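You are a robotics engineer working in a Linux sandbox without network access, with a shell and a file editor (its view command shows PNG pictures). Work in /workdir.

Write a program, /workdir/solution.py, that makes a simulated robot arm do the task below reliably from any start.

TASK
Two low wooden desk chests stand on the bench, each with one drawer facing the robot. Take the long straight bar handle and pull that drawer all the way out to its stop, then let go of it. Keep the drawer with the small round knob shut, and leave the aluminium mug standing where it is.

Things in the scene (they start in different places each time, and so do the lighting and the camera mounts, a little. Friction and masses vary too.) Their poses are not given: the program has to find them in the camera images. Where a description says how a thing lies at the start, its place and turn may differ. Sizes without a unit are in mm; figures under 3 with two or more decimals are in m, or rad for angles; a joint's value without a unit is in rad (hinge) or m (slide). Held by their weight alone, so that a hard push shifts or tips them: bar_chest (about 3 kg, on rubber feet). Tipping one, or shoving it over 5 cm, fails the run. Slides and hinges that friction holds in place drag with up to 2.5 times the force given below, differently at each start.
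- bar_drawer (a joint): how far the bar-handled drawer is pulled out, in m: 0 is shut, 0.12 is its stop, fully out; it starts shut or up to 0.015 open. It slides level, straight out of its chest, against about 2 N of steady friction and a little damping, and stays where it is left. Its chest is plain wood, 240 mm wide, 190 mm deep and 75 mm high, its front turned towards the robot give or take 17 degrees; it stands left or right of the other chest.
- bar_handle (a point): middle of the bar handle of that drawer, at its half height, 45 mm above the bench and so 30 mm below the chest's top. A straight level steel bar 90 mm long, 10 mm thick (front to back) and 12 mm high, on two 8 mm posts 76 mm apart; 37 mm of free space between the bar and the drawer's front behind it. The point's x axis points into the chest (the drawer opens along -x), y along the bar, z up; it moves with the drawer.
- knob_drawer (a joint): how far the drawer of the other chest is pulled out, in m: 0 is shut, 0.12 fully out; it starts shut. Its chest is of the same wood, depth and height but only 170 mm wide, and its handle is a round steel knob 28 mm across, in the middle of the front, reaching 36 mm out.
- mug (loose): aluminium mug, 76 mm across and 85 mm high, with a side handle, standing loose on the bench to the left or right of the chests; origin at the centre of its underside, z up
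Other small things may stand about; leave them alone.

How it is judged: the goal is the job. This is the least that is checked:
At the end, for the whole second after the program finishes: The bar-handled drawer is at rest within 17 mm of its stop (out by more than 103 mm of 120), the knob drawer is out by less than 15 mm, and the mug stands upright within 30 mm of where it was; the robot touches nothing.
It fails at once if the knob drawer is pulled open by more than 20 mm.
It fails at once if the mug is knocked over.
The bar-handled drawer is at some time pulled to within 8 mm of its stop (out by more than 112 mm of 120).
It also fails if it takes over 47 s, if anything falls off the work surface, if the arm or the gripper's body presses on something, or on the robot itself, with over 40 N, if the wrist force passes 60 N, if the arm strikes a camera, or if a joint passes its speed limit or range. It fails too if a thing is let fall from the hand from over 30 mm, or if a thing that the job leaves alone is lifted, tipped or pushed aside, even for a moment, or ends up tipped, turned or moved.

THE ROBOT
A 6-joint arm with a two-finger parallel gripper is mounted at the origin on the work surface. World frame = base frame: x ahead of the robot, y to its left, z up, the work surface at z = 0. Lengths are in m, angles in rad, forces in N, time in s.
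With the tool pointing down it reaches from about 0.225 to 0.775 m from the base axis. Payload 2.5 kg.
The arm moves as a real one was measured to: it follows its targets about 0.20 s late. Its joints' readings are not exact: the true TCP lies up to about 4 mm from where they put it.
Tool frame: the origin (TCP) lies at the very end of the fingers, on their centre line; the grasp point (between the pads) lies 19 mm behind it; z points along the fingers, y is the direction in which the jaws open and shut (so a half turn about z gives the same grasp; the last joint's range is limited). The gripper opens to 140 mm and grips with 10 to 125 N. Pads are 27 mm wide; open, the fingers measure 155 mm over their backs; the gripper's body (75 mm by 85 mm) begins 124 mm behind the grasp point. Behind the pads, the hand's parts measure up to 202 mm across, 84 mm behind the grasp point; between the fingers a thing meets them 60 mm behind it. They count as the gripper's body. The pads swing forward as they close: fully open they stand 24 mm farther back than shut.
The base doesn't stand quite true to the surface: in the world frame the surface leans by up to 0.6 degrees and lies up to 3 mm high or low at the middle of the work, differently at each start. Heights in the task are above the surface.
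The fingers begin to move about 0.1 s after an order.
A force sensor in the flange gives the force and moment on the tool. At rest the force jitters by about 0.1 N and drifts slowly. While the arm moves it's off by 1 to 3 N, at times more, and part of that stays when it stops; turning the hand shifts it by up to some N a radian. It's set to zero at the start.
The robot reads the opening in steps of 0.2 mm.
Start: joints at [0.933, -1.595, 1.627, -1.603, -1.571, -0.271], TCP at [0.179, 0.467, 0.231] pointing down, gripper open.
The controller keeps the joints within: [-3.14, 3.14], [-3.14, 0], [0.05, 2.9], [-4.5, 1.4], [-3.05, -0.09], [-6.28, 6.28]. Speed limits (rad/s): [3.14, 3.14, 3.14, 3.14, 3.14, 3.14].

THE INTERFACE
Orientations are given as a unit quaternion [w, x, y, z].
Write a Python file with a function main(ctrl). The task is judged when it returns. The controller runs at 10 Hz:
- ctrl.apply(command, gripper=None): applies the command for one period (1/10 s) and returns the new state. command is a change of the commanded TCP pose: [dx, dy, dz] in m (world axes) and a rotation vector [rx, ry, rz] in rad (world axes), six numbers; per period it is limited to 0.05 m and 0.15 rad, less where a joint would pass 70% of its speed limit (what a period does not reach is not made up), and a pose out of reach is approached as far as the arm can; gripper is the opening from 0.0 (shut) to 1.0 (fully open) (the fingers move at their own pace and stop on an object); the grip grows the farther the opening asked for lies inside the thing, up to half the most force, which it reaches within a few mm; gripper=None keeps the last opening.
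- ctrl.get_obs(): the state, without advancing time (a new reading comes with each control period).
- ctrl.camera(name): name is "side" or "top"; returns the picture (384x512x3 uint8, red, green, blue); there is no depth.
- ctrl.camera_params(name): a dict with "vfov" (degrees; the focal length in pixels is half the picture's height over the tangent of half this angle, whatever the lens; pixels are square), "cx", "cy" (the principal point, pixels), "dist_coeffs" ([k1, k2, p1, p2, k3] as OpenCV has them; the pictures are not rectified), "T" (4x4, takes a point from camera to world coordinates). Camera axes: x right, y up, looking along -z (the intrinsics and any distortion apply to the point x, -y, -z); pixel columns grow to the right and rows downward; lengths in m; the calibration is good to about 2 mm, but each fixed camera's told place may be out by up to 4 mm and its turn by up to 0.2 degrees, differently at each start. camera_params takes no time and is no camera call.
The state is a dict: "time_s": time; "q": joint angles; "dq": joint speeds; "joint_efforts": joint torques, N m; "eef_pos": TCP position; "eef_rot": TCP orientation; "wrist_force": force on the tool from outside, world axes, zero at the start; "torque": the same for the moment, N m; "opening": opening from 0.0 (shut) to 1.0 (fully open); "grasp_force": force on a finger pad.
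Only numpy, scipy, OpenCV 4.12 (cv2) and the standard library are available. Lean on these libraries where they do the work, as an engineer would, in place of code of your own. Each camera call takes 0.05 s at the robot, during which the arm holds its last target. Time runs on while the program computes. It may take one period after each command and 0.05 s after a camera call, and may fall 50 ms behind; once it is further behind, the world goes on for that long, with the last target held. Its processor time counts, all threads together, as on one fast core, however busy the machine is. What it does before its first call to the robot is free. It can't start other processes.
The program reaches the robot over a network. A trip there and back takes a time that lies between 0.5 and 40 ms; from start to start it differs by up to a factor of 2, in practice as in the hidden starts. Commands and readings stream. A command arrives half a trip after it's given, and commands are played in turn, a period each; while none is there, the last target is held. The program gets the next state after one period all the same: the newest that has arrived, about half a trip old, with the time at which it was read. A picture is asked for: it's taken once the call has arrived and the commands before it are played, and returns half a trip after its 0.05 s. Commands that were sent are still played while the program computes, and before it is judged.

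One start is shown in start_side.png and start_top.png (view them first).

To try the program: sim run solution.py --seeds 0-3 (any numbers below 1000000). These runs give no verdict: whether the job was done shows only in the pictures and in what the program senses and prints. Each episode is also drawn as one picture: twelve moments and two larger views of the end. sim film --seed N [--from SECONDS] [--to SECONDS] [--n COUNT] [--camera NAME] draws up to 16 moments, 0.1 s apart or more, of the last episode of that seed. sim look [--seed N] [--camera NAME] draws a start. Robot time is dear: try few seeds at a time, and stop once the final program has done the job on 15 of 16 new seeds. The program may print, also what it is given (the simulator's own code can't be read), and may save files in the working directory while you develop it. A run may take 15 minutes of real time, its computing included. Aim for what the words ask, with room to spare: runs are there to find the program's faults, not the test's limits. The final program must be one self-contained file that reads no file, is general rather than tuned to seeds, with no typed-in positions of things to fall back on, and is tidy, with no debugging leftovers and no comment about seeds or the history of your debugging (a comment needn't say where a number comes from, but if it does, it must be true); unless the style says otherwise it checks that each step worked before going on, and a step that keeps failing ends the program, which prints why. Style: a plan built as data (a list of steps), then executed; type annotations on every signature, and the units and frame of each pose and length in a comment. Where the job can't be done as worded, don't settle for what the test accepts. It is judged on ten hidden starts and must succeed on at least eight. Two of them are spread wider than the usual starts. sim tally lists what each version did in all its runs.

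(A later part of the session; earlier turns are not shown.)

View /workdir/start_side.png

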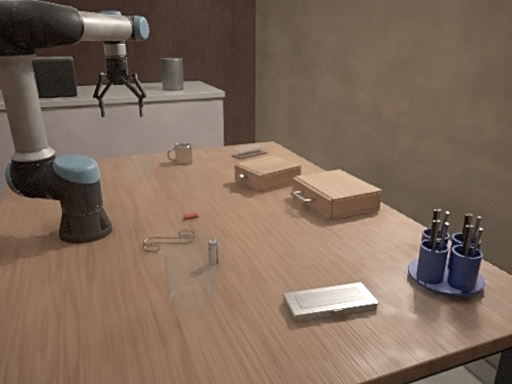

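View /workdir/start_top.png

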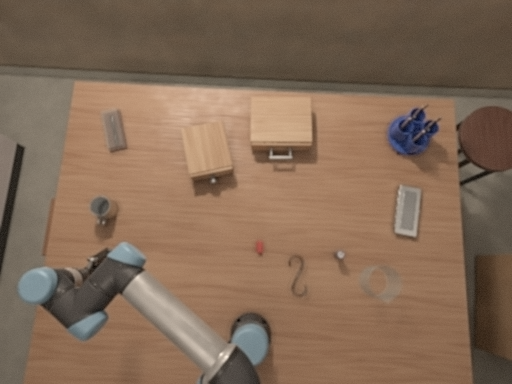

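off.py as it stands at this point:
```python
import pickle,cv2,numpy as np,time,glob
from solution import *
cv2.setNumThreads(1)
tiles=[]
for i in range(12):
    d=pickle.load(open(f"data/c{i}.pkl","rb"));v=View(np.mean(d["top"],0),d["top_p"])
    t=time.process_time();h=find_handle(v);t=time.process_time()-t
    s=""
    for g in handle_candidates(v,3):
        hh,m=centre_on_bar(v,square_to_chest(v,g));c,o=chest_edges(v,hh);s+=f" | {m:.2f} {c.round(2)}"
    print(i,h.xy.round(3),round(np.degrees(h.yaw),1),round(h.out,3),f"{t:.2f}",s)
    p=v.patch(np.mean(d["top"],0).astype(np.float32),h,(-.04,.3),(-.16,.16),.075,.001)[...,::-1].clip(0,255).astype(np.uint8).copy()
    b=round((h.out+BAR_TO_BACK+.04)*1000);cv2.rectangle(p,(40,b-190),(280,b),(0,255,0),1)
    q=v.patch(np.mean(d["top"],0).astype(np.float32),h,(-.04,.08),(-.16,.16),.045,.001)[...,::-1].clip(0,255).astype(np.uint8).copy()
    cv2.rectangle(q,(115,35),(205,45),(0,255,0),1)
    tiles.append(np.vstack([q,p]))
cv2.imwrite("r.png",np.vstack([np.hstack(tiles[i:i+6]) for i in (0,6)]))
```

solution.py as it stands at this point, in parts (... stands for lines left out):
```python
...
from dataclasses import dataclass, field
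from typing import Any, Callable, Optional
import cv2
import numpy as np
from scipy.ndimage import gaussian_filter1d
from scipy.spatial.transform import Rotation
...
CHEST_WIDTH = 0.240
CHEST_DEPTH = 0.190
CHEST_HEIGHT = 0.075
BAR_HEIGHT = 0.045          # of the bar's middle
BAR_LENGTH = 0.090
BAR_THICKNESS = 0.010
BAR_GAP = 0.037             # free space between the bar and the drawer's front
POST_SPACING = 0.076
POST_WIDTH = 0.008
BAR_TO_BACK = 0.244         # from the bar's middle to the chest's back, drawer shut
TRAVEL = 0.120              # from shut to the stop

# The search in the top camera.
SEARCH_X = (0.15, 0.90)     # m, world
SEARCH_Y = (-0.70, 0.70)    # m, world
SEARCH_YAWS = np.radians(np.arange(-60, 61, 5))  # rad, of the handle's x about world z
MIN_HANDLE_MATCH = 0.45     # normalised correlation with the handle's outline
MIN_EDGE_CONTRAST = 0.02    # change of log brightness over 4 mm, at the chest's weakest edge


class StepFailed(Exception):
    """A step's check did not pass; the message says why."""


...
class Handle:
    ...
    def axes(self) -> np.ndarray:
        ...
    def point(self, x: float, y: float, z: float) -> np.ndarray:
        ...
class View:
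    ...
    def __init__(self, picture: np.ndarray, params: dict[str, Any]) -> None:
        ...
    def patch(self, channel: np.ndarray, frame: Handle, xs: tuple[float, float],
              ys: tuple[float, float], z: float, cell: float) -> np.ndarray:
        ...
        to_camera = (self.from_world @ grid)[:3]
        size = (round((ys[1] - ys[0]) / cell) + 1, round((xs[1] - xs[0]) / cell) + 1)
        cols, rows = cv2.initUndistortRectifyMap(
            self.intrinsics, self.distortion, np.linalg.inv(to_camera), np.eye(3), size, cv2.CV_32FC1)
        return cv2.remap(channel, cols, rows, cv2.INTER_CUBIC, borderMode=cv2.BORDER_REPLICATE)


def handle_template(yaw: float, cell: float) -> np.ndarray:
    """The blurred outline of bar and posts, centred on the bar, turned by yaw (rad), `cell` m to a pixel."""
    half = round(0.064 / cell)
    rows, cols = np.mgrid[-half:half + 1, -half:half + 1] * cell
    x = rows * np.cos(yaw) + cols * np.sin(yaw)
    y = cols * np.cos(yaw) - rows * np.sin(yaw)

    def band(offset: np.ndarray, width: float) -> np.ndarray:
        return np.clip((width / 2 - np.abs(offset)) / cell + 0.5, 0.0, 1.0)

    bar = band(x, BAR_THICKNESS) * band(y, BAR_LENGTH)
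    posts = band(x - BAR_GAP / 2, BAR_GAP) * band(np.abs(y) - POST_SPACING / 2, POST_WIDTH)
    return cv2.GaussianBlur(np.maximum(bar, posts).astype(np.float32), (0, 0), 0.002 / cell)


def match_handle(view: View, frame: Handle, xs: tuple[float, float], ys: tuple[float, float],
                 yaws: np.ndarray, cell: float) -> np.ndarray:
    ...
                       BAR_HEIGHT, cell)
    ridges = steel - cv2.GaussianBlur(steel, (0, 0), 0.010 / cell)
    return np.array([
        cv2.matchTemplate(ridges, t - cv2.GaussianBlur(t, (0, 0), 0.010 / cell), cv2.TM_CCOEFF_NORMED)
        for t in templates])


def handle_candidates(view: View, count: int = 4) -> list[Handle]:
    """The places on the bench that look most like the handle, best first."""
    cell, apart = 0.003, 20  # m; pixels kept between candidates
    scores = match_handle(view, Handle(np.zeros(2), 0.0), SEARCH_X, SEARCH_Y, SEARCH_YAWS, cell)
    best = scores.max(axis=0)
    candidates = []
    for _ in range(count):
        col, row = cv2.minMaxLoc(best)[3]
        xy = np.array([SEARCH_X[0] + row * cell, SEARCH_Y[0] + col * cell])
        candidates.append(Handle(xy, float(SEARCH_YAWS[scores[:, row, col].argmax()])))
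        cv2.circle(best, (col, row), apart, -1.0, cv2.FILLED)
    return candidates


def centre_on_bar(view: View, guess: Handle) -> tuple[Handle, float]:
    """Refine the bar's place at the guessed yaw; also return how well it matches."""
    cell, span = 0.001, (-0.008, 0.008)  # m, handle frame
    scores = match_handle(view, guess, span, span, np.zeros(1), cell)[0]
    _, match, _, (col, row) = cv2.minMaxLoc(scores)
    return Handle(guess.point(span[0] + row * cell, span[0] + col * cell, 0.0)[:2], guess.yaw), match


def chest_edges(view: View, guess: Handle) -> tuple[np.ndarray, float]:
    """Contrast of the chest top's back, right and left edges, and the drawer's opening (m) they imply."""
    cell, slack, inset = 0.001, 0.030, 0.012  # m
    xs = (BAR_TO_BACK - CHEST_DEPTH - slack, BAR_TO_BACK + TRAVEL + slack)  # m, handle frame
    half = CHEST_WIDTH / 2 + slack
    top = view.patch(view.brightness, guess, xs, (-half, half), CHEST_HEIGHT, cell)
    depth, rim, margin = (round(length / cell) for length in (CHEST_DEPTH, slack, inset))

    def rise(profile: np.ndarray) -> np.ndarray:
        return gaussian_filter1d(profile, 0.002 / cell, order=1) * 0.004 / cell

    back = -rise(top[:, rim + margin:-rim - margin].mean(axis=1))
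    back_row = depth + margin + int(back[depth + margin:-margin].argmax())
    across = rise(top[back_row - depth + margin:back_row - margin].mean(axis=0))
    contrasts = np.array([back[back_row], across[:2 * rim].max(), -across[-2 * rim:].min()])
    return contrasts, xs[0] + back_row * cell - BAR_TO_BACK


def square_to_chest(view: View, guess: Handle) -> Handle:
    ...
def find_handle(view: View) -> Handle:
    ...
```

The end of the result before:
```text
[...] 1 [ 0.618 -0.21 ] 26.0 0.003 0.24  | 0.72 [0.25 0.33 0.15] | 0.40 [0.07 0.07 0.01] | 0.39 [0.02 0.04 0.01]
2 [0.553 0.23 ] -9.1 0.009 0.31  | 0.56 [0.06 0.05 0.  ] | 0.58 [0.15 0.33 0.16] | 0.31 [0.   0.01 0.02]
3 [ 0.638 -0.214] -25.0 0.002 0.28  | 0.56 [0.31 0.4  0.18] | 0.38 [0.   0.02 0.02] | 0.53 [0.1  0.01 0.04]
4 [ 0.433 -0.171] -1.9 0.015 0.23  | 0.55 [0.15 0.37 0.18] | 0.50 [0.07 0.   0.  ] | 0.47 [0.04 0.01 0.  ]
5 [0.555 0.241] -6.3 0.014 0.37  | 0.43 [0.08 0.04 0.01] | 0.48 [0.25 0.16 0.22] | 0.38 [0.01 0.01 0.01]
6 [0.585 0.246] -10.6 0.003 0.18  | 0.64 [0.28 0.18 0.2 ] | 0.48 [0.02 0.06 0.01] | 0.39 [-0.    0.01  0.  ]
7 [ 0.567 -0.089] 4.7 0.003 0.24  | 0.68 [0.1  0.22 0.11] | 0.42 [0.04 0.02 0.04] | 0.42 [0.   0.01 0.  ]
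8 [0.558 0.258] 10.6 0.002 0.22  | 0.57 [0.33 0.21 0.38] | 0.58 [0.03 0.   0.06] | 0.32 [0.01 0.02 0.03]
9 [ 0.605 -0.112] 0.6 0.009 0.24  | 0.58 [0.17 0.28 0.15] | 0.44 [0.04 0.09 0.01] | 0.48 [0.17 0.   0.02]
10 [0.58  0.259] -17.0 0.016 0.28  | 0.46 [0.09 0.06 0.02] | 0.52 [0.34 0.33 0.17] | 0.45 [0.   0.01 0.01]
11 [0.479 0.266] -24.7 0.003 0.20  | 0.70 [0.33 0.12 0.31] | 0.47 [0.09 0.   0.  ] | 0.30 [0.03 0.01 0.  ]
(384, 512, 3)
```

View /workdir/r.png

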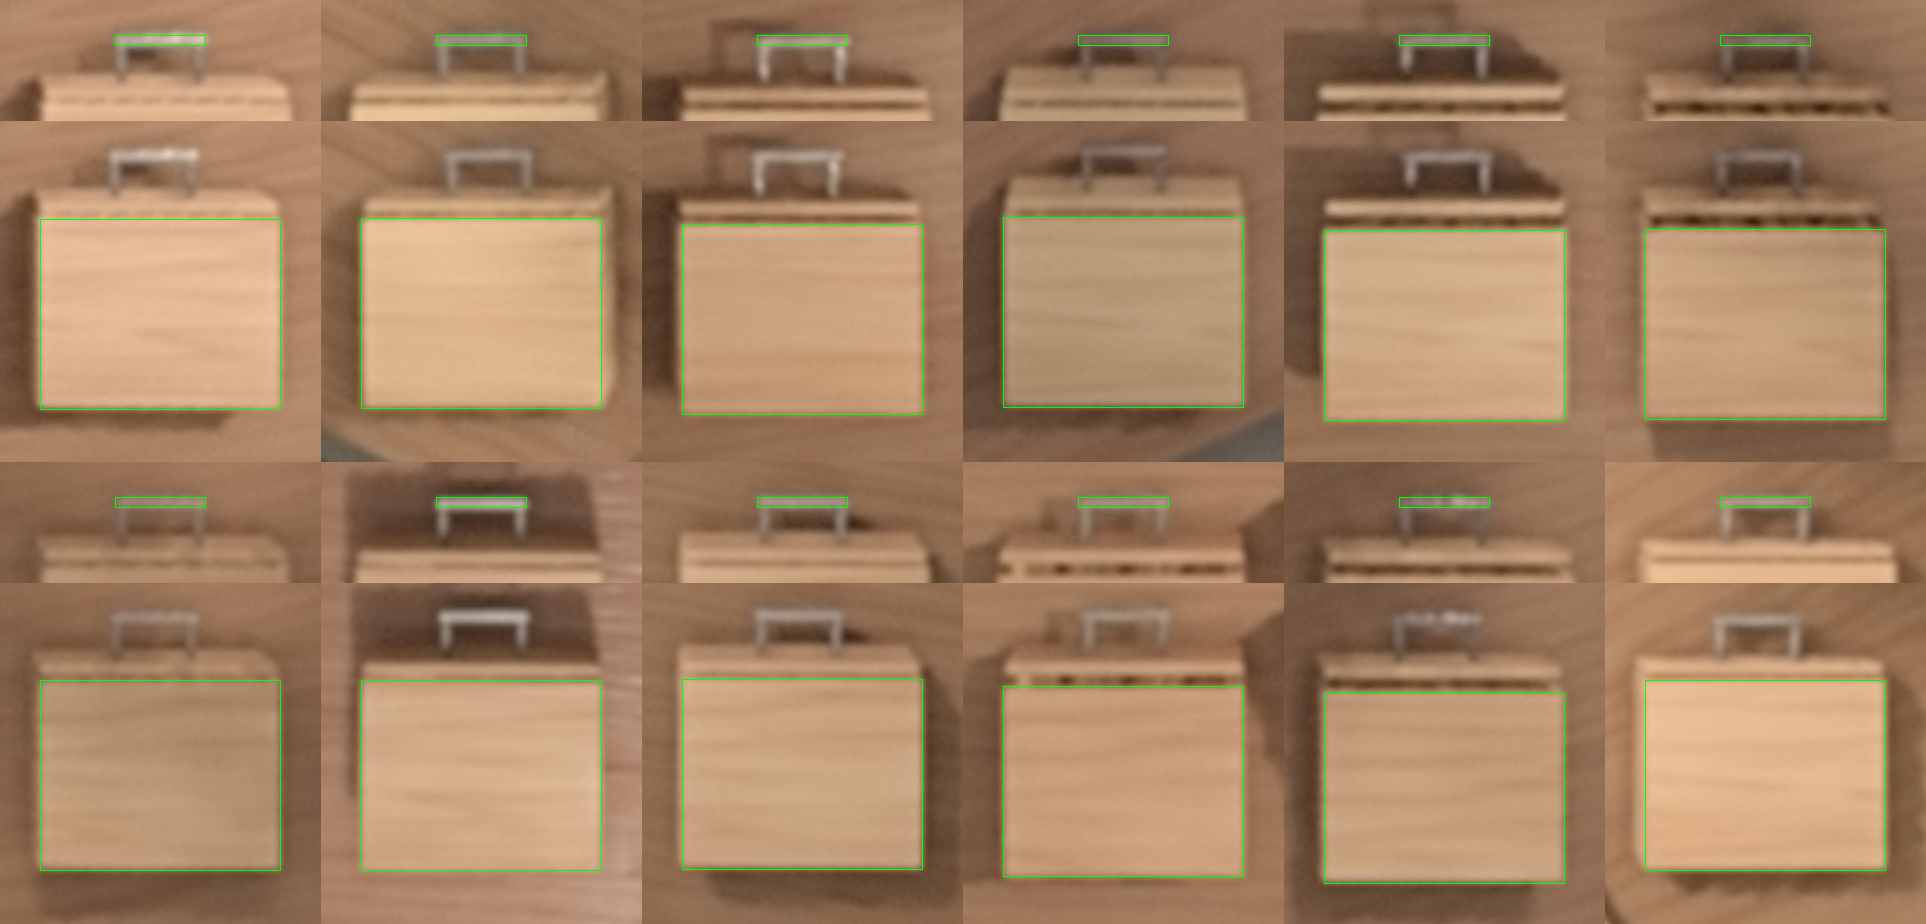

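```bash
cd /workdir; python3 - <<'E'
s=open("solution.py").read()
a=s.index("def handle_template");b=s.index("def handle_candidates")
s=s[:a]+'''def handle_template(yaw: float, cell: float) -> tuple[np.ndarray, np.ndarray]:
    """The outline of bar and posts (zero mean, unit variance) and the weights of the window it fills.

    Both are centred on the bar, turned by yaw (rad), with `cell` m to a pixel.
    """
    half = round(0.066 / cell)
    rows, cols = np.mgrid[-half:half + 1, -half:half + 1] * cell
    x = rows * np.cos(yaw) + cols * np.sin(yaw)  # m, handle frame
    y = cols * np.cos(yaw) - rows * np.sin(yaw)

    def band(offset: np.ndarray, width: float) -> np.ndarray:
        return np.clip((width / 2 - np.abs(offset)) / cell + 0.5, 0.0, 1.0).astype(np.float32)

    bar = band(x, BAR_THICKNESS) * band(y, BAR_LENGTH)
    posts = band(x - BAR_GAP / 2, BAR_GAP) * band(np.abs(y) - POST_SPACING / 2, POST_WIDTH)
    outline = cv2.GaussianBlur(np.maximum(bar, posts), (0, 0), 0.002 / cell)
    window = band(x - 0.005, 0.050) * band(y, BAR_LENGTH + 0.026)  # ends short of the drawer's front
    window /= window.sum()
    outline -= (outline * window).sum()
    return outline / np.sqrt((outline ** 2 * window).sum()), window


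def match_handle(view: View, frame: Handle, xs: tuple[float, float], ys: tuple[float, float],
                 yaw: float, cell: float) -> np.ndarray:
    """Correlation with a handle turned by yaw (rad) at each place in xs by ys (m), all in `frame`."""
    outline, window = handle_template(yaw, cell)
    rim = len(window) // 2 * cell
    steel = view.patch(view.steel, frame, (xs[0] - rim, xs[1] + rim), (ys[0] - rim, ys[1] + rim),
                       BAR_HEIGHT, cell)
    mean = cv2.matchTemplate(steel, window, cv2.TM_CCORR)
    variance = cv2.matchTemplate(steel ** 2, window, cv2.TM_CCORR) - mean ** 2
    return cv2.matchTemplate(steel, outline * window, cv2.TM_CCORR) / np.sqrt(variance + GRAIN ** 2)


'''+s[b:]
s=s.replace("""    scores = match_handle(view, Handle(np.zeros(2), 0.0), SEARCH_X, SEARCH_Y, SEARCH_YAWS, cell)
""","""    world = Handle(np.zeros(2), 0.0)
    scores = np.array([match_handle(view, world, SEARCH_X, SEARCH_Y, yaw, cell) for yaw in SEARCH_YAWS])
""").replace("np.zeros(1), cell)[0]","0.0, cell)")
s=s.replace("MIN_HANDLE_MATCH = 0.45 ","GRAIN = 0.04                # spread of log(blue / red) that bare wood may show\nMIN_HANDLE_MATCH = 0.55 ").replace("BAR_TO_BACK = 0.244","BAR_TO_BACK = 0.246")
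open("solution.py","w").write(s)
E
python3 off.py
mkdir -p looks; for s in $(seq 100 159); do f=$(sim look --seed $s --camera top | cut -d' ' -f2); mv $f looks/$s.png; done
cat > off2.py <<'E'
import pickle,cv2,numpy as np,glob
from solution import *
P=pickle.load(open("data/c0.pkl","rb"))["top_p"]
tiles=[]
for f in sorted(glob.glob("looks/*.png")):
    im=cv2.imread(f)[...,::-1];v=View(im,P);s=""
    for g in handle_candidates(v,2):
        hh,m=centre_on_bar(v,square_to_chest(v,g));c,o=chest_edges(v,hh);s+=f" | {m:.2f} {c.round(2)}"
    try:h=find_handle(v)
    except StepFailed: print(f,"FAIL",s);continue
    print(f,h.xy.round(3),round(np.degrees(h.yaw),1),round(h.out,3),s)
    p=v.patch(im.astype(np.float32),h,(-.2,.3),(-.19,.19),.075,.002)[...,::-1].clip(0,255).astype(np.uint8).copy()
    b=round((h.out+BAR_TO_BACK+.2)*500);cv2.rectangle(p,(35,b-95),(155,b),(0,255,0),1);tiles.append(p)
while len(tiles)%10:tiles.append(tiles[0]*0)
cv2.imwrite("r.png",np.vstack([np.hstack(tiles[i:i+10]) for i in range(0,len(tiles),10)]))
E
python3 off2.py
```

View /workdir/r.png

```text
0 [0.526 0.278] -9.4 0.003 0.38  | 0.78 [0.29 0.31 0.15] | 0.45 [0.05 0.   0.03] | 0.47 [0.04 0.   0.03]
1 [ 0.617 -0.211] 26.0 0.002 0.40  | 0.81 [0.25 0.33 0.15] | 0.47 [0.01 0.02 0.01] | 0.40 [0.02 0.04 0.01]
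2 [0.554 0.23 ] -9.1 0.006 0.45  | 0.82 [0.15 0.33 0.16] | 0.49 [0.01 0.   0.  ] | 0.44 [0.01 0.01 0.  ]
3 [ 0.637 -0.214] -25.0 0.0 0.28  | 0.72 [0.31 0.4  0.18] | 0.48 [0.   0.25 0.  ] | 0.45 [0.01 0.01 0.03]
4 [ 0.433 -0.171] -1.7 0.013 0.42  | 0.81 [0.15 0.37 0.18] | 0.46 [0.01 0.07 0.01] | 0.47 [0.02 0.   0.  ]
5 [0.556 0.241] -6.4 0.011 0.47  | 0.73 [0.25 0.16 0.22] | 0.48 [0.01 0.   0.01] | 0.42 [0.01 0.   0.  ]
6 [0.585 0.246] -10.6 0.001 0.36  | 0.75 [0.28 0.18 0.2 ] | 0.47 [ 0.03  0.02 -0.  ] | 0.39 [0.02 0.03 0.  ]
7 [ 0.568 -0.089] 4.7 0.0 0.38  | 0.81 [0.1  0.22 0.11] | 0.51 [0.01 0.   0.  ] | 0.43 [0.04 0.31 0.  ]
8 [0.558 0.258] 10.3 0.0 0.32  | 0.74 [0.33 0.21 0.38] | 0.40 [ 0.06  0.03 -0.  ] | 0.47 [0.04 0.01 0.06]
9 [ 0.605 -0.112] 0.6 0.007 0.29  | 0.77 [0.17 0.28 0.15] | 0.49 [0.17 0.   0.02] | 0.49 [0.01 0.04 0.  ]
10 [0.58  0.259] -17.0 0.014 0.51  | 0.75 [0.34 0.33 0.17] | 0.48 [0.01 0.   0.02] | 0.46 [0.02 0.   0.02]
11 [0.478 0.266] -24.7 0.002 0.47  | 0.82 [0.33 0.12 0.31] | 0.49 [ 0.02  0.02 -0.  ] | 0.42 [0.01 0.12 0.01]
looks/100.png [0.655 0.142] -8.6 0.012  | 0.75 [0.2  0.25 0.13] | 0.47 [0.03 0.02 0.02]
looks/101.png [ 0.59  -0.156] 21.6 0.008  | 0.73 [0.3  0.16 0.37] | 0.56 [0.01 0.1  0.  ]
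looks/102.png [0.582 0.291] 23.3 -0.008  | 0.80 [0.13 0.14 0.31] | 0.48 [0.04 0.06 0.01]
looks/103.png [ 0.538 -0.235] 3.3 0.001  | 0.77 [0.29 0.32 0.17] | 0.49 [ 0.02 -0.01  0.1 ]
looks/104.png [0.625 0.279] 0.4 0.099  | 0.73 [0.4  0.04 0.1 ] | 0.46 [0.04 0.04 0.01]
looks/105.png [0.595 0.195] 2.7 0.006  | 0.73 [0.06 0.38 0.05] | 0.37 [0.01 0.01 0.01]
looks/106.png [ 0.544 -0.319] 13.9 -0.004  | 0.79 [0.15 0.33 0.12] | 0.37 [0.05 0.04 0.01]
looks/107.png [0.54  0.101] 9.7 0.009  | 0.76 [0.32 0.22 0.22] | 0.50 [0.01 0.01 0.02]
looks/108.png [0.583 0.298] -9.1 0.006  | 0.75 [0.12 0.36 0.18] | 0.48 [0.04 0.05 0.03]
looks/109.png [ 0.637 -0.217] -14.4 -0.001  | 0.77 [0.16 0.15 0.32] | 0.51 [ 0.02  0.02 -0.01]
looks/110.png [ 0.52  -0.233] 15.3 0.008  | 0.82 [0.12 0.14 0.33] | 0.51 [0.01 0.17 0.02]
looks/111.png [0.525 0.27 ] 1.7 0.004  | 0.75 [0.28 0.14 0.31] | 0.50 [0.03 0.01 0.01]
looks/112.png [0.65  0.302] -25.0 0.0  | 0.77 [0.05 0.33 0.09] | 0.47 [0.03 0.03 0.02]
looks/113.png [0.612 0.042] 6.9 -0.002  | 0.78 [0.31 0.2  0.24] | 0.50 [0.05 0.07 0.  ]
looks/114.png [ 0.58  -0.319] -2.3 0.015  | 0.76 [0.12 0.32 0.16] | 0.47 [0.01 0.05 0.01]
looks/115.png [ 0.508 -0.246] -7.3 0.004  | 0.82 [0.08 0.24 0.12] | 0.49 [0.02 0.01 0.  ]
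looks/116.png [0.657 0.174] 36.9 0.012  | 0.79 [0.13 0.31 0.14] | 0.47 [0.01 0.01 0.01]
looks/117.png [0.513 0.258] -17.9 -0.001  | 0.84 [0.09 0.1  0.23] | 0.54 [0.02 0.14 0.03]
looks/118.png [ 0.621 -0.193] -24.4 0.01  | 0.67 [0.25 0.33 0.14] | 0.47 [0.01 0.01 0.03]
looks/119.png [0.587 0.169] -17.0 0.002  | 0.76 [0.28 0.16 0.32] | 0.50 [0.01 0.01 0.01]
looks/120.png [0.591 0.225] 8.3 -0.001  | 0.73 [0.29 0.17 0.36] | 0.48 [ 0.02  0.01 -0.  ]
looks/121.png [0.542 0.226] 0.0 0.128  | 0.78 [0.12 0.04 0.03] | 0.38 [0.02 0.   0.04]
looks/122.png [0.608 0.176] -16.6 0.001  | 0.77 [0.09 0.27 0.05] | 0.49 [0.02 0.04 0.01]
looks/123.png [ 0.605 -0.112] 7.0 0.096  | 0.73 [0.28 0.06 0.03] | 0.48 [0.03 0.03 0.04]
looks/124.png [ 0.465 -0.298] 5.9 0.001  | 0.81 [0.14 0.17 0.39] | 0.52 [0.01 0.02 0.03]
looks/125.png [0.578 0.226] -18.3 0.0  | 0.79 [0.23 0.23 0.15] | 0.46 [0.01 0.01 0.01]
looks/126.png [0.606 0.144] 15.6 0.008  | 0.77 [0.09 0.12 0.25] | 0.52 [0.02 0.09 0.01]
looks/127.png [0.492 0.069] 11.1 0.003  | 0.81 [0.09 0.13 0.25] | 0.46 [0.01 0.01 0.02]
looks/128.png [ 0.589 -0.238] -14.1 0.012  | 0.69 [0.28 0.15 0.3 ] | 0.51 [0.01 0.01 0.03]
looks/129.png [ 0.583 -0.312] 0.3 0.006  | 0.65 [0.3  0.17 0.33] | 0.54 [0.02 0.01 0.01]
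looks/130.png [ 0.493 -0.162] -12.9 -0.004  | 0.82 [0.11 0.33 0.14] | 0.50 [0.01 0.01 0.01]
looks/131.png [0.567 0.231] -7.7 -0.003  | 0.68 [0.38 0.15 0.37] | 0.43 [ 0.02  0.01 -0.  ]
looks/132.png [ 0.555 -0.275] -7.3 0.003  | 0.84 [0.17 0.4  0.19] | 0.40 [0.3  0.03 0.  ]
looks/133.png [0.55 0.18] 24.9 0.002  | 0.77 [0.14 0.31 0.14] | 0.49 [0.01 0.01 0.01]
looks/134.png [ 0.61  -0.221] 35.0 -0.001  | 0.77 [0.18 0.14 0.19] | 0.47 [0.01 0.01 0.03]
looks/135.png [0.566 0.097] 31.4 -0.002  | 0.80 [0.15 0.32 0.18] | 0.48 [0.03 0.05 0.  ]
looks/136.png [0.639 0.143] -10.0 0.017  | 0.77 [0.26 0.2  0.17] | 0.49 [0.01 0.01 0.01]
looks/137.png [0.651 0.094] 24.4 0.005  | 0.72 [0.08 0.06 0.29] | 0.50 [0.02 0.01 0.  ]
looks/138.png [0.554 0.139] 12.9 0.008  | 0.85 [0.1  0.28 0.11] | 0.41 [0.06 0.16 0.07]
looks/139.png [0.634 0.2  ] -11.7 0.005  | 0.79 [0.06 0.28 0.12] | 0.48 [0.   0.   0.01]
looks/140.png FAIL  | 0.73 [0.09 0.03 0.02] | 0.48 [0.01 0.01 0.01]
looks/141.png [ 0.476 -0.279] -20.3 0.011  | 0.81 [0.28 0.38 0.21] | 0.44 [0.01 0.   0.02]
looks/142.png [ 0.629 -0.237] -3.1 0.014  | 0.80 [0.18 0.3  0.16] | 0.50 [0.01 0.   0.02]
looks/143.png [0.548 0.266] 3.0 0.008  | 0.84 [0.15 0.2  0.35] | 0.47 [0.01 0.01 0.02]
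looks/144.png [ 0.493 -0.181] -5.9 0.005  | 0.73 [0.27 0.15 0.25] | 0.52 [0.01 0.01 0.01]
looks/145.png [0.513 0.203] -33.6 0.009  | 0.81 [0.3  0.26 0.14] | 0.46 [ 0.01  0.01 -0.  ]
looks/146.png [0.492 0.159] 11.7 0.002  | 0.80 [0.09 0.31 0.13] | 0.51 [0.03 0.02 0.03]
looks/147.png [ 0.496 -0.158] -5.6 0.0  | 0.74 [0.18 0.16 0.38] | 0.52 [0.01 0.16 0.01]
looks/148.png [ 0.463 -0.239] 21.4 -0.004  | 0.76 [0.07 0.06 0.3 ] | 0.54 [0.02 0.01 0.  ]
looks/149.png [0.525 0.165] 12.1 0.0  | 0.77 [0.13 0.19 0.3 ] | 0.54 [0.01 0.12 0.  ]
looks/150.png [0.649 0.129] 5.9 0.006  | 0.77 [0.28 0.18 0.19] | 0.49 [ 0.01  0.01 -0.  ]
looks/151.png [ 0.501 -0.221] 26.4 -0.003  | 0.81 [0.13 0.26 0.1 ] | 0.40 [0.04 0.18 0.  ]
looks/152.png [ 0.506 -0.228] 15.9 0.007  | 0.81 [0.07 0.1  0.32] | 0.50 [0.01 0.14 0.01]
looks/153.png [0.536 0.257] 13.6 -0.002  | 0.79 [0.23 0.15 0.32] | 0.48 [0.01 0.01 0.01]
looks/154.png [0.484 0.299] -11.4 0.007  | 0.84 [0.18 0.14 0.31] | 0.51 [0.01 0.   0.02]
looks/155.png [0.556 0.226] -9.4 0.012  | 0.79 [0.15 0.21 0.19] | 0.52 [0.01 0.11 0.  ]
looks/156.png [ 0.602 -0.175] 3.3 -0.002  | 0.80 [0.16 0.18 0.37] | 0.53 [0.01 0.01 0.03]
looks/157.png [ 0.64  -0.076] -26.1 0.002  | 0.74 [0.25 0.34 0.14] | 0.46 [0.01 0.01 0.  ]
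looks/158.png [ 0.511 -0.156] 4.1 -0.005  | 0.80 [0.11 0.28 0.16] | 0.48 [0.01 0.01 0.01]
looks/159.png [ 0.496 -0.253] -16.1 0.002  | 0.81 [0.07 0.13 0.26] | 0.54 [ 0.03  0.02 -0.  ]
```

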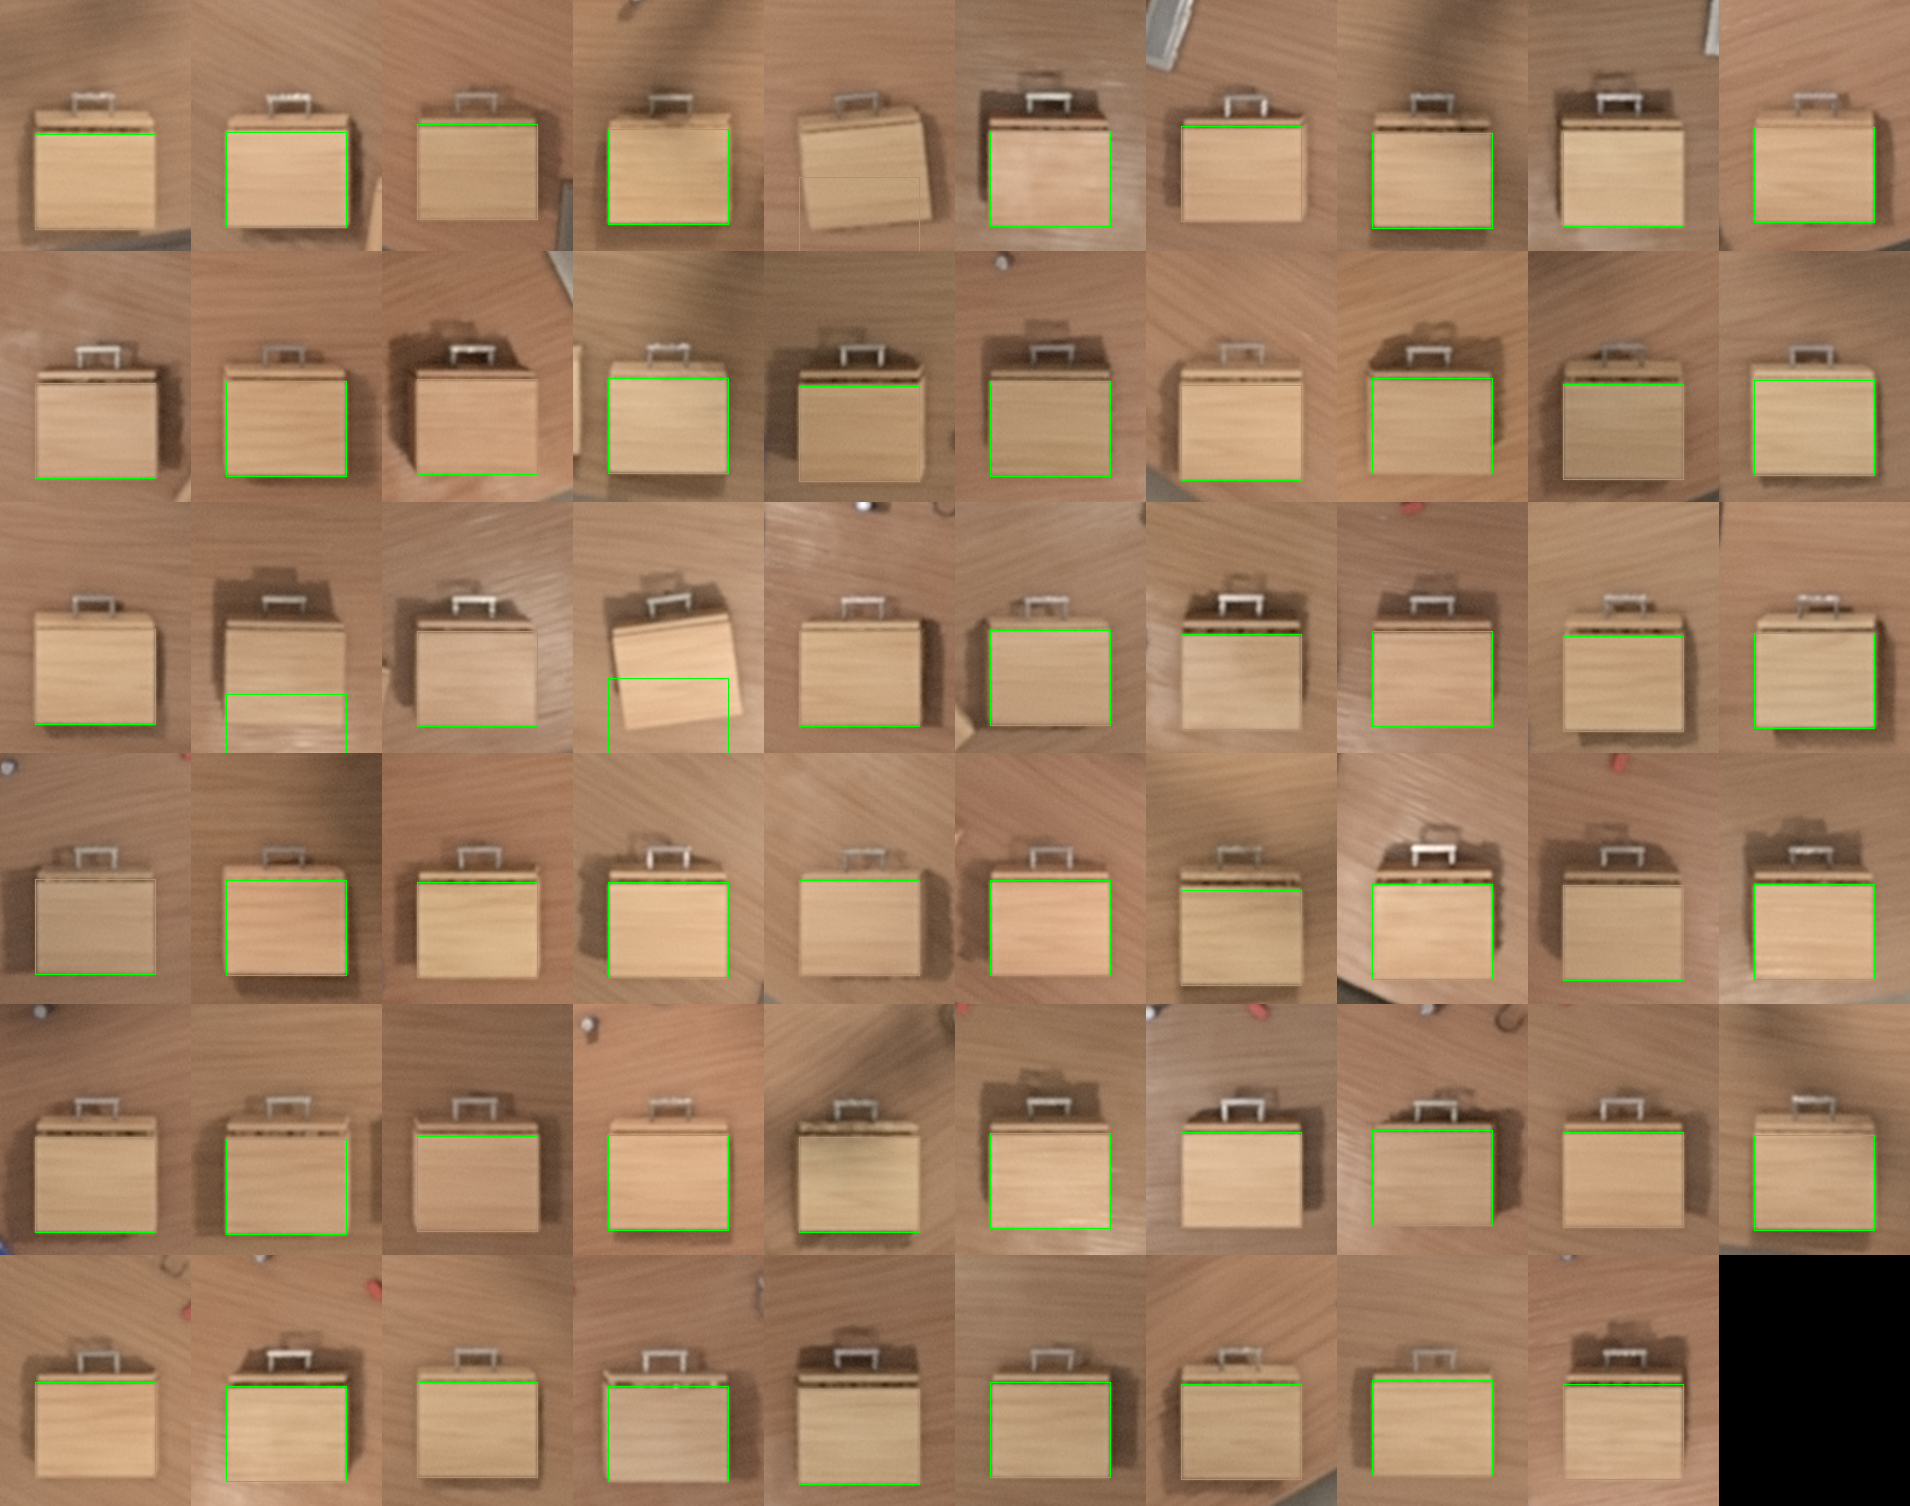

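```bash
cd /workdir; python3 - <<'E'
s=open("solution.py").read()
a=s.index("def chest_edges")
s=s[:a]+'''def chest_edges(view: View, guess: Handle, outs: tuple[float, float]) -> tuple[np.ndarray, float]:
    """Contrast of the four edges of the chest's top, and how far out (m, within `outs`) the drawer is."""
    cell, slack = 0.001, 0.020  # m
    xs = (BAR_TO_BACK - CHEST_DEPTH + outs[0] - slack, BAR_TO_BACK + outs[1] + slack)  # m, handle frame
    half = CHEST_WIDTH / 2 + slack
    top = view.patch(view.brightness, guess, xs, (-half, half), CHEST_HEIGHT, cell)
    depth, rim = round(CHEST_DEPTH / cell), round(slack / cell)

    def rise(profile: np.ndarray) -> np.ndarray:
        return gaussian_filter1d(profile, 0.002 / cell, order=1) * 0.004 / cell

    # The top is lighter than the slit before it; the bench may be darker or, in glare, lighter.
    along = rise(top[:, rim:-rim].mean(axis=1))[rim:-rim]
    front, back = along[:-depth].clip(min=0.0), np.abs(along[depth:])
    row = int((front + back).argmax())
    across = np.abs(rise(top[rim + row:rim + row + depth].mean(axis=0)))
    contrasts = np.array([front[row], back[row], across[:2 * rim].max(), across[-2 * rim:].max()])
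    return contrasts, outs[0] + row * cell


def square_to_chest(view: View, guess: Handle, outs: tuple[float, float]) -> Handle:
    """Turn the guess to the yaw at which the chest's long straight edges are sharpest."""
    for span in np.radians([10.0, 2.0]):
        turned = [Handle(guess.xy, guess.yaw + turn) for turn in np.linspace(-span, span, 15)]
        guess = max(turned, key=lambda handle: chest_edges(view, handle, outs)[0].sum())
    return guess


def find_handle(view: View, outs: tuple[float, float]) -> Handle:
    """The bar handle that has a chest of the right size behind it, its drawer out by `outs` (m)."""
    for guess in handle_candidates(view):
        handle, match = centre_on_bar(view, square_to_chest(view, guess, outs))
        contrasts, out = chest_edges(view, handle, outs)
        if match > MIN_HANDLE_MATCH and np.median(contrasts) > MIN_EDGE_CONTRAST:
            return Handle(handle.xy, handle.yaw, out)
    raise StepFailed("the top camera shows no bar handle with a chest behind it")
'''
s=s.replace("MIN_EDGE_CONTRAST = 0.02    # change of log brightness over 4 mm, at the chest's weakest edge","MIN_EDGE_CONTRAST = 0.04    # change of log brightness over 4 mm, median of the chest's edges")
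open("solution.py","w").write(s)
E
sed -i 's/square_to_chest(v,g)/square_to_chest(v,g,(-.01,.025))/; s/chest_edges(v,hh)/chest_edges(v,hh,(-.01,.025))/; s/find_handle(v)/find_handle(v,(-.01,.025))/' off.py off2.py; python3 off.py; python3 off2.py | cut -c1-110
```

View /workdir/r.png

```text
0 [0.526 0.278] -9.4 0.003 0.26  | 0.78 [0.07 0.28 0.31 0.15] | 0.45 [0.01 0.01 0.   0.01] | 0.42 [0.   0.01 0.02 0.03]
1 [ 0.617 -0.211] 26.0 0.002 0.32  | 0.81 [0.15 0.24 0.32 0.15] | 0.46 [0.07 0.01 0.03 0.02] | 0.47 [0.01 0.01 0.03 0.01]
2 [0.554 0.23 ] -8.9 0.005 0.25  | 0.82 [0.28 0.14 0.32 0.16] | 0.44 [0.16 0.   0.   0.02] | 0.45 [0.01 0.   0.05 0.  ]
3 [ 0.637 -0.214] -25.0 0.0 0.25  | 0.72 [0.16 0.3  0.39 0.18] | 0.46 [0.03 0.01 0.17 0.01] | 0.45 [0.14 0.   0.01 0.02]
4 [ 0.433 -0.171] -1.7 0.01 0.27  | 0.81 [0.35 0.11 0.36 0.17] | 0.44 [0.01 0.01 0.05 0.01] | 0.28 [0.02 0.02 0.04 0.  ]
5 [0.556 0.241] -6.4 0.009 0.24  | 0.73 [0.34 0.22 0.15 0.21] | 0.40 [0.05 0.   0.   0.02] | 0.38 [0.07 0.   0.01 0.01]
6 [0.585 0.246] -10.3 0.001 0.24  | 0.75 [0.09 0.27 0.18 0.2 ] | 0.46 [0.08 0.02 0.02 0.02] | 0.39 [0.09 0.   0.01 0.02]
7 [ 0.568 -0.089] 4.4 0.001 0.31  | 0.81 [0.1  0.09 0.22 0.11] | 0.46 [0.13 0.   0.   0.05] | 0.42 [0.04 0.03 0.3  0.  ]
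8 [0.558 0.258] 10.3 0.0 0.32  | 0.74 [0.11 0.32 0.2  0.38] | 0.51 [0.16 0.02 0.04 0.05] | 0.50 [0.01 0.01 0.04 0.02]
9 [ 0.605 -0.112] 0.9 0.007 0.32  | 0.77 [0.22 0.17 0.28 0.16] | 0.37 [0.   0.04 0.01 0.11] | 0.46 [0.01 0.   0.1  0.01]
10 [0.58  0.259] -17.0 0.011 0.31  | 0.75 [0.29 0.27 0.32 0.17] | 0.44 [0.09 0.   0.01 0.03] | 0.47 [0.01 0.09 0.01 0.  ]
11 [0.478 0.266] -24.7 0.002 0.30  | 0.82 [0.13 0.32 0.12 0.31] | 0.46 [0.09 0.01 0.01 0.02] | 0.41 [0.03 0.   0.1  0.01]
looks/100.png [0.655 0.142] -8.9 0.009  | 0.75 [0.29 0.14 0.24 0.13] | 0.44 [0.04 0.03 0.02 0.02]
looks/101.png [ 0.59  -0.156] 21.6 0.006  | 0.73 [0.16 0.25 0.16 0.37] | 0.51 [0.02 0.01 0.09 0.01]
looks/102.png [0.582 0.291] 23.3 -0.004  | 0.80 [0.11 0.08 0.14 0.29] | 0.49 [0.09 0.02 0.06 0.03]
looks/103.png [ 0.538 -0.235] 3.3 0.001  | 0.77 [0.08 0.29 0.32 0.17] | 0.48 [0.   0.02 0.02 0.12]
looks/104.png [0.626 0.278] 5.9 0.001  | 0.76 [0.16 0.13 0.12 0.29] | 0.48 [0.12 0.03 0.03 0.07]
looks/105.png [0.595 0.195] 2.4 0.005  | 0.73 [0.3  0.06 0.36 0.06] | 0.47 [0.06 0.   0.01 0.04]
looks/106.png [ 0.544 -0.319] 13.9 -0.001  | 0.79 [0.17 0.11 0.31 0.11] | 0.43 [0.1  0.03 0.03 0.02]
looks/107.png [0.54  0.102] 9.4 0.007  | 0.76 [0.4  0.28 0.21 0.21] | 0.48 [0.09 0.01 0.01 0.01]
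looks/108.png [0.583 0.298] -9.1 0.005  | 0.75 [0.34 0.11 0.35 0.18] | 0.45 [0.1  0.03 0.04 0.01]
looks/109.png [ 0.637 -0.216] -14.7 -0.001  | 0.77 [0.08 0.16 0.14 0.32] | 0.50 [0.1  0.01 0.02 0.04]
looks/110.png [ 0.52  -0.233] 15.6 0.008  | 0.82 [0.3  0.12 0.13 0.31] | 0.48 [0.06 0.02 0.14 0.01]
looks/111.png [0.525 0.27 ] 1.7 0.003  | 0.75 [0.25 0.27 0.14 0.31] | 0.48 [0.15 0.   0.01 0.06]
looks/112.png [0.65  0.302] -25.0 0.001  | 0.77 [0.24 0.04 0.31 0.09] | 0.44 [0.05 0.01 0.04 0.05]
looks/113.png [0.612 0.042] 6.6 -0.001  | 0.78 [0.08 0.29 0.19 0.23] | 0.49 [0.06 0.01 0.01 0.01]
looks/114.png [ 0.58 -0.32] -2.0 0.008  | 0.76 [0.43 0.03 0.31 0.16] | 0.42 [0.07 0.   0.04 0.01]
looks/115.png [ 0.508 -0.246] -7.6 0.003  | 0.82 [0.27 0.08 0.23 0.12] | 0.44 [0.09 0.   0.03 0.05]
looks/116.png [0.657 0.174] 36.9 0.006  | 0.79 [0.23 0.05 0.3  0.14] | 0.46 [0.03 0.01 0.01 0.04]
looks/117.png [0.514 0.259] -18.1 0.002  | 0.84 [0.14 0.07 0.09 0.22] | 0.49 [0.14 0.   0.11 0.02]
looks/118.png [ 0.621 -0.193] -24.4 0.007  | 0.67 [0.31 0.2  0.33 0.14] | 0.48 [0.15 0.   0.01 0.02]
looks/119.png [0.587 0.169] -17.0 0.002  | 0.76 [0.05 0.27 0.16 0.31] | 0.48 [0.07 0.   0.01 0.01]
looks/120.png [0.591 0.225] 8.0 -0.001  | 0.73 [0.1  0.28 0.17 0.35] | 0.51 [0.1  0.   0.01 0.03]
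looks/121.png [0.542 0.227] -0.9 0.001  | 0.78 [0.16 0.03 0.25 0.09] | 0.48 [0.01 0.04 0.01 0.03]
looks/122.png [0.608 0.176] -16.9 0.003  | 0.77 [0.26 0.08 0.25 0.05] | 0.43 [0.09 0.01 0.03 0.04]
looks/123.png [ 0.605 -0.114] 14.7 0.0  | 0.80 [0.1  0.06 0.21 0.14] | 0.44 [0.01 0.   0.07 0.02]
looks/124.png [ 0.465 -0.298] 6.1 0.002  | 0.81 [0.12 0.13 0.16 0.38] | 0.44 [0.17 0.   0.01 0.07]
looks/125.png [0.578 0.226] -18.3 0.0  | 0.79 [0.1  0.22 0.23 0.15] | 0.44 [0.09 0.01 0.01 0.02]
looks/126.png [0.606 0.144] 15.6 0.007  | 0.77 [0.38 0.09 0.11 0.24] | 0.50 [0.05 0.01 0.09 0.02]
looks/127.png [0.492 0.069] 11.1 0.004  | 0.81 [0.31 0.08 0.12 0.24] | 0.45 [0.11 0.01 0.01 0.02]
looks/128.png [ 0.589 -0.238] -14.1 0.008  | 0.69 [0.31 0.18 0.15 0.29] | 0.37 [0.07 0.   0.01 0.05]
looks/129.png [ 0.583 -0.311] 0.0 0.004  | 0.65 [0.28 0.27 0.16 0.32] | 0.52 [0.14 0.   0.01 0.04]
looks/130.png [ 0.493 -0.162] -12.9 0.001  | 0.82 [0.16 0.04 0.32 0.13] | 0.48 [0.18 0.   0.01 0.02]
looks/131.png [0.567 0.231] -7.7 -0.002  | 0.68 [0.07 0.37 0.15 0.36] | 0.43 [0.1  0.02 0.01 0.02]
looks/132.png [ 0.555 -0.275] -7.3 0.004  | 0.84 [0.28 0.17 0.37 0.18] | 0.37 [0.   0.01 0.07 0.  ]
looks/133.png [0.55 0.18] 24.6 0.004  | 0.77 [0.3  0.12 0.3  0.14] | 0.48 [0.13 0.   0.01 0.01]
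looks/134.png [ 0.61  -0.221] 35.3 -0.001  | 0.77 [0.09 0.17 0.13 0.19] | 0.42 [0.12 0.   0.01 0.02]
looks/135.png [0.566 0.097] 31.4 0.0  | 0.80 [0.16 0.13 0.31 0.17] | 0.45 [0.13 0.02 0.03 0.04]
looks/136.png [0.639 0.143] -10.3 0.009  | 0.77 [0.37 0.04 0.2  0.16] | 0.40 [0.05 0.01 0.01 0.01]
looks/137.png [0.651 0.094] 24.4 0.005  | 0.72 [0.33 0.07 0.06 0.27] | 0.48 [0.1  0.01 0.02 0.05]
looks/138.png [0.554 0.139] 12.3 0.008  | 0.85 [0.31 0.1  0.27 0.1 ] | 0.41 [0.03 0.03 0.15 0.05]
looks/139.png [0.634 0.2  ] -12.0 0.005  | 0.79 [0.36 0.06 0.25 0.11] | 0.47 [0.09 0.   0.   0.04]
looks/140.png [0.546 0.163] 14.1 0.004  | 0.77 [0.3  0.02 0.18 0.1 ] | 0.42 [0.05 0.   0.01 0.05]
looks/141.png [ 0.476 -0.279] -20.3 0.009  | 0.81 [0.29 0.23 0.37 0.21] | 0.44 [0.13 0.   0.01 0.02]
looks/142.png [ 0.629 -0.237] -3.1 0.011  | 0.80 [0.15 0.13 0.3  0.16] | 0.47 [0.13 0.   0.01 0.01]
looks/143.png [0.548 0.266] 3.0 0.005  | 0.84 [0.25 0.12 0.19 0.34] | 0.42 [0.1  0.   0.01 0.03]
looks/144.png [ 0.493 -0.181] -5.9 0.004  | 0.73 [0.19 0.25 0.15 0.25] | 0.50 [0.06 0.01 0.01 0.01]
looks/145.png [0.513 0.203] -33.6 0.007  | 0.81 [0.31 0.26 0.26 0.14] | 0.46 [0.04 0.   0.01 0.02]
looks/146.png [0.492 0.159] 11.7 0.003  | 0.80 [0.24 0.09 0.29 0.12] | 0.55 [0.04 0.01 0.05 0.01]
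looks/147.png [ 0.496 -0.158] -5.6 0.002  | 0.74 [0.21 0.16 0.16 0.36] | 0.51 [0.07 0.   0.12 0.01]
looks/148.png [ 0.463 -0.239] 21.4 0.0  | 0.76 [0.09 0.04 0.06 0.27] | 0.52 [0.17 0.01 0.01 0.01]
looks/149.png [0.525 0.165] 12.1 0.001  | 0.77 [0.22 0.13 0.18 0.28] | 0.52 [0.1  0.   0.11 0.01]
looks/150.png [0.649 0.13 ] 5.6 0.004  | 0.77 [0.12 0.26 0.17 0.19] | 0.45 [0.09 0.   0.01 0.05]
looks/151.png [ 0.501 -0.221] 26.4 0.0  | 0.81 [0.11 0.09 0.24 0.09] | 0.40 [0.01 0.03 0.16 0.01]
looks/152.png [ 0.506 -0.228] 15.9 0.006  | 0.81 [0.38 0.07 0.09 0.31] | 0.49 [0.06 0.   0.11 0.01]
looks/153.png [0.536 0.257] 13.6 -0.001  | 0.79 [0.13 0.21 0.15 0.31] | 0.49 [0.1  0.01 0.01 0.03]
looks/154.png [0.484 0.299] -11.4 0.008  | 0.84 [0.14 0.17 0.13 0.29] | 0.51 [0.08 0.   0.01 0.09]
looks/155.png [0.556 0.226] -9.4 0.009  | 0.79 [0.36 0.12 0.21 0.18] | 0.45 [0.05 0.01 0.09 0.01]
looks/156.png [ 0.602 -0.175] 3.0 0.002  | 0.80 [0.19 0.1  0.17 0.35] | 0.49 [0.15 0.   0.01 0.03]
looks/157.png [ 0.64  -0.076] -26.1 0.002  | 0.74 [0.23 0.23 0.33 0.14] | 0.47 [0.12 0.   0.01 0.01]
looks/158.png [ 0.511 -0.156] 4.1 -0.002  | 0.80 [0.07 0.09 0.27 0.16] | 0.42 [0.03 0.   0.   0.02]
looks/159.png [ 0.496 -0.253] -16.7 0.005  | 0.80 [0.35 0.05 0.12 0.25] | 0.47 [0.13 0.   0.01 0.01]
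```

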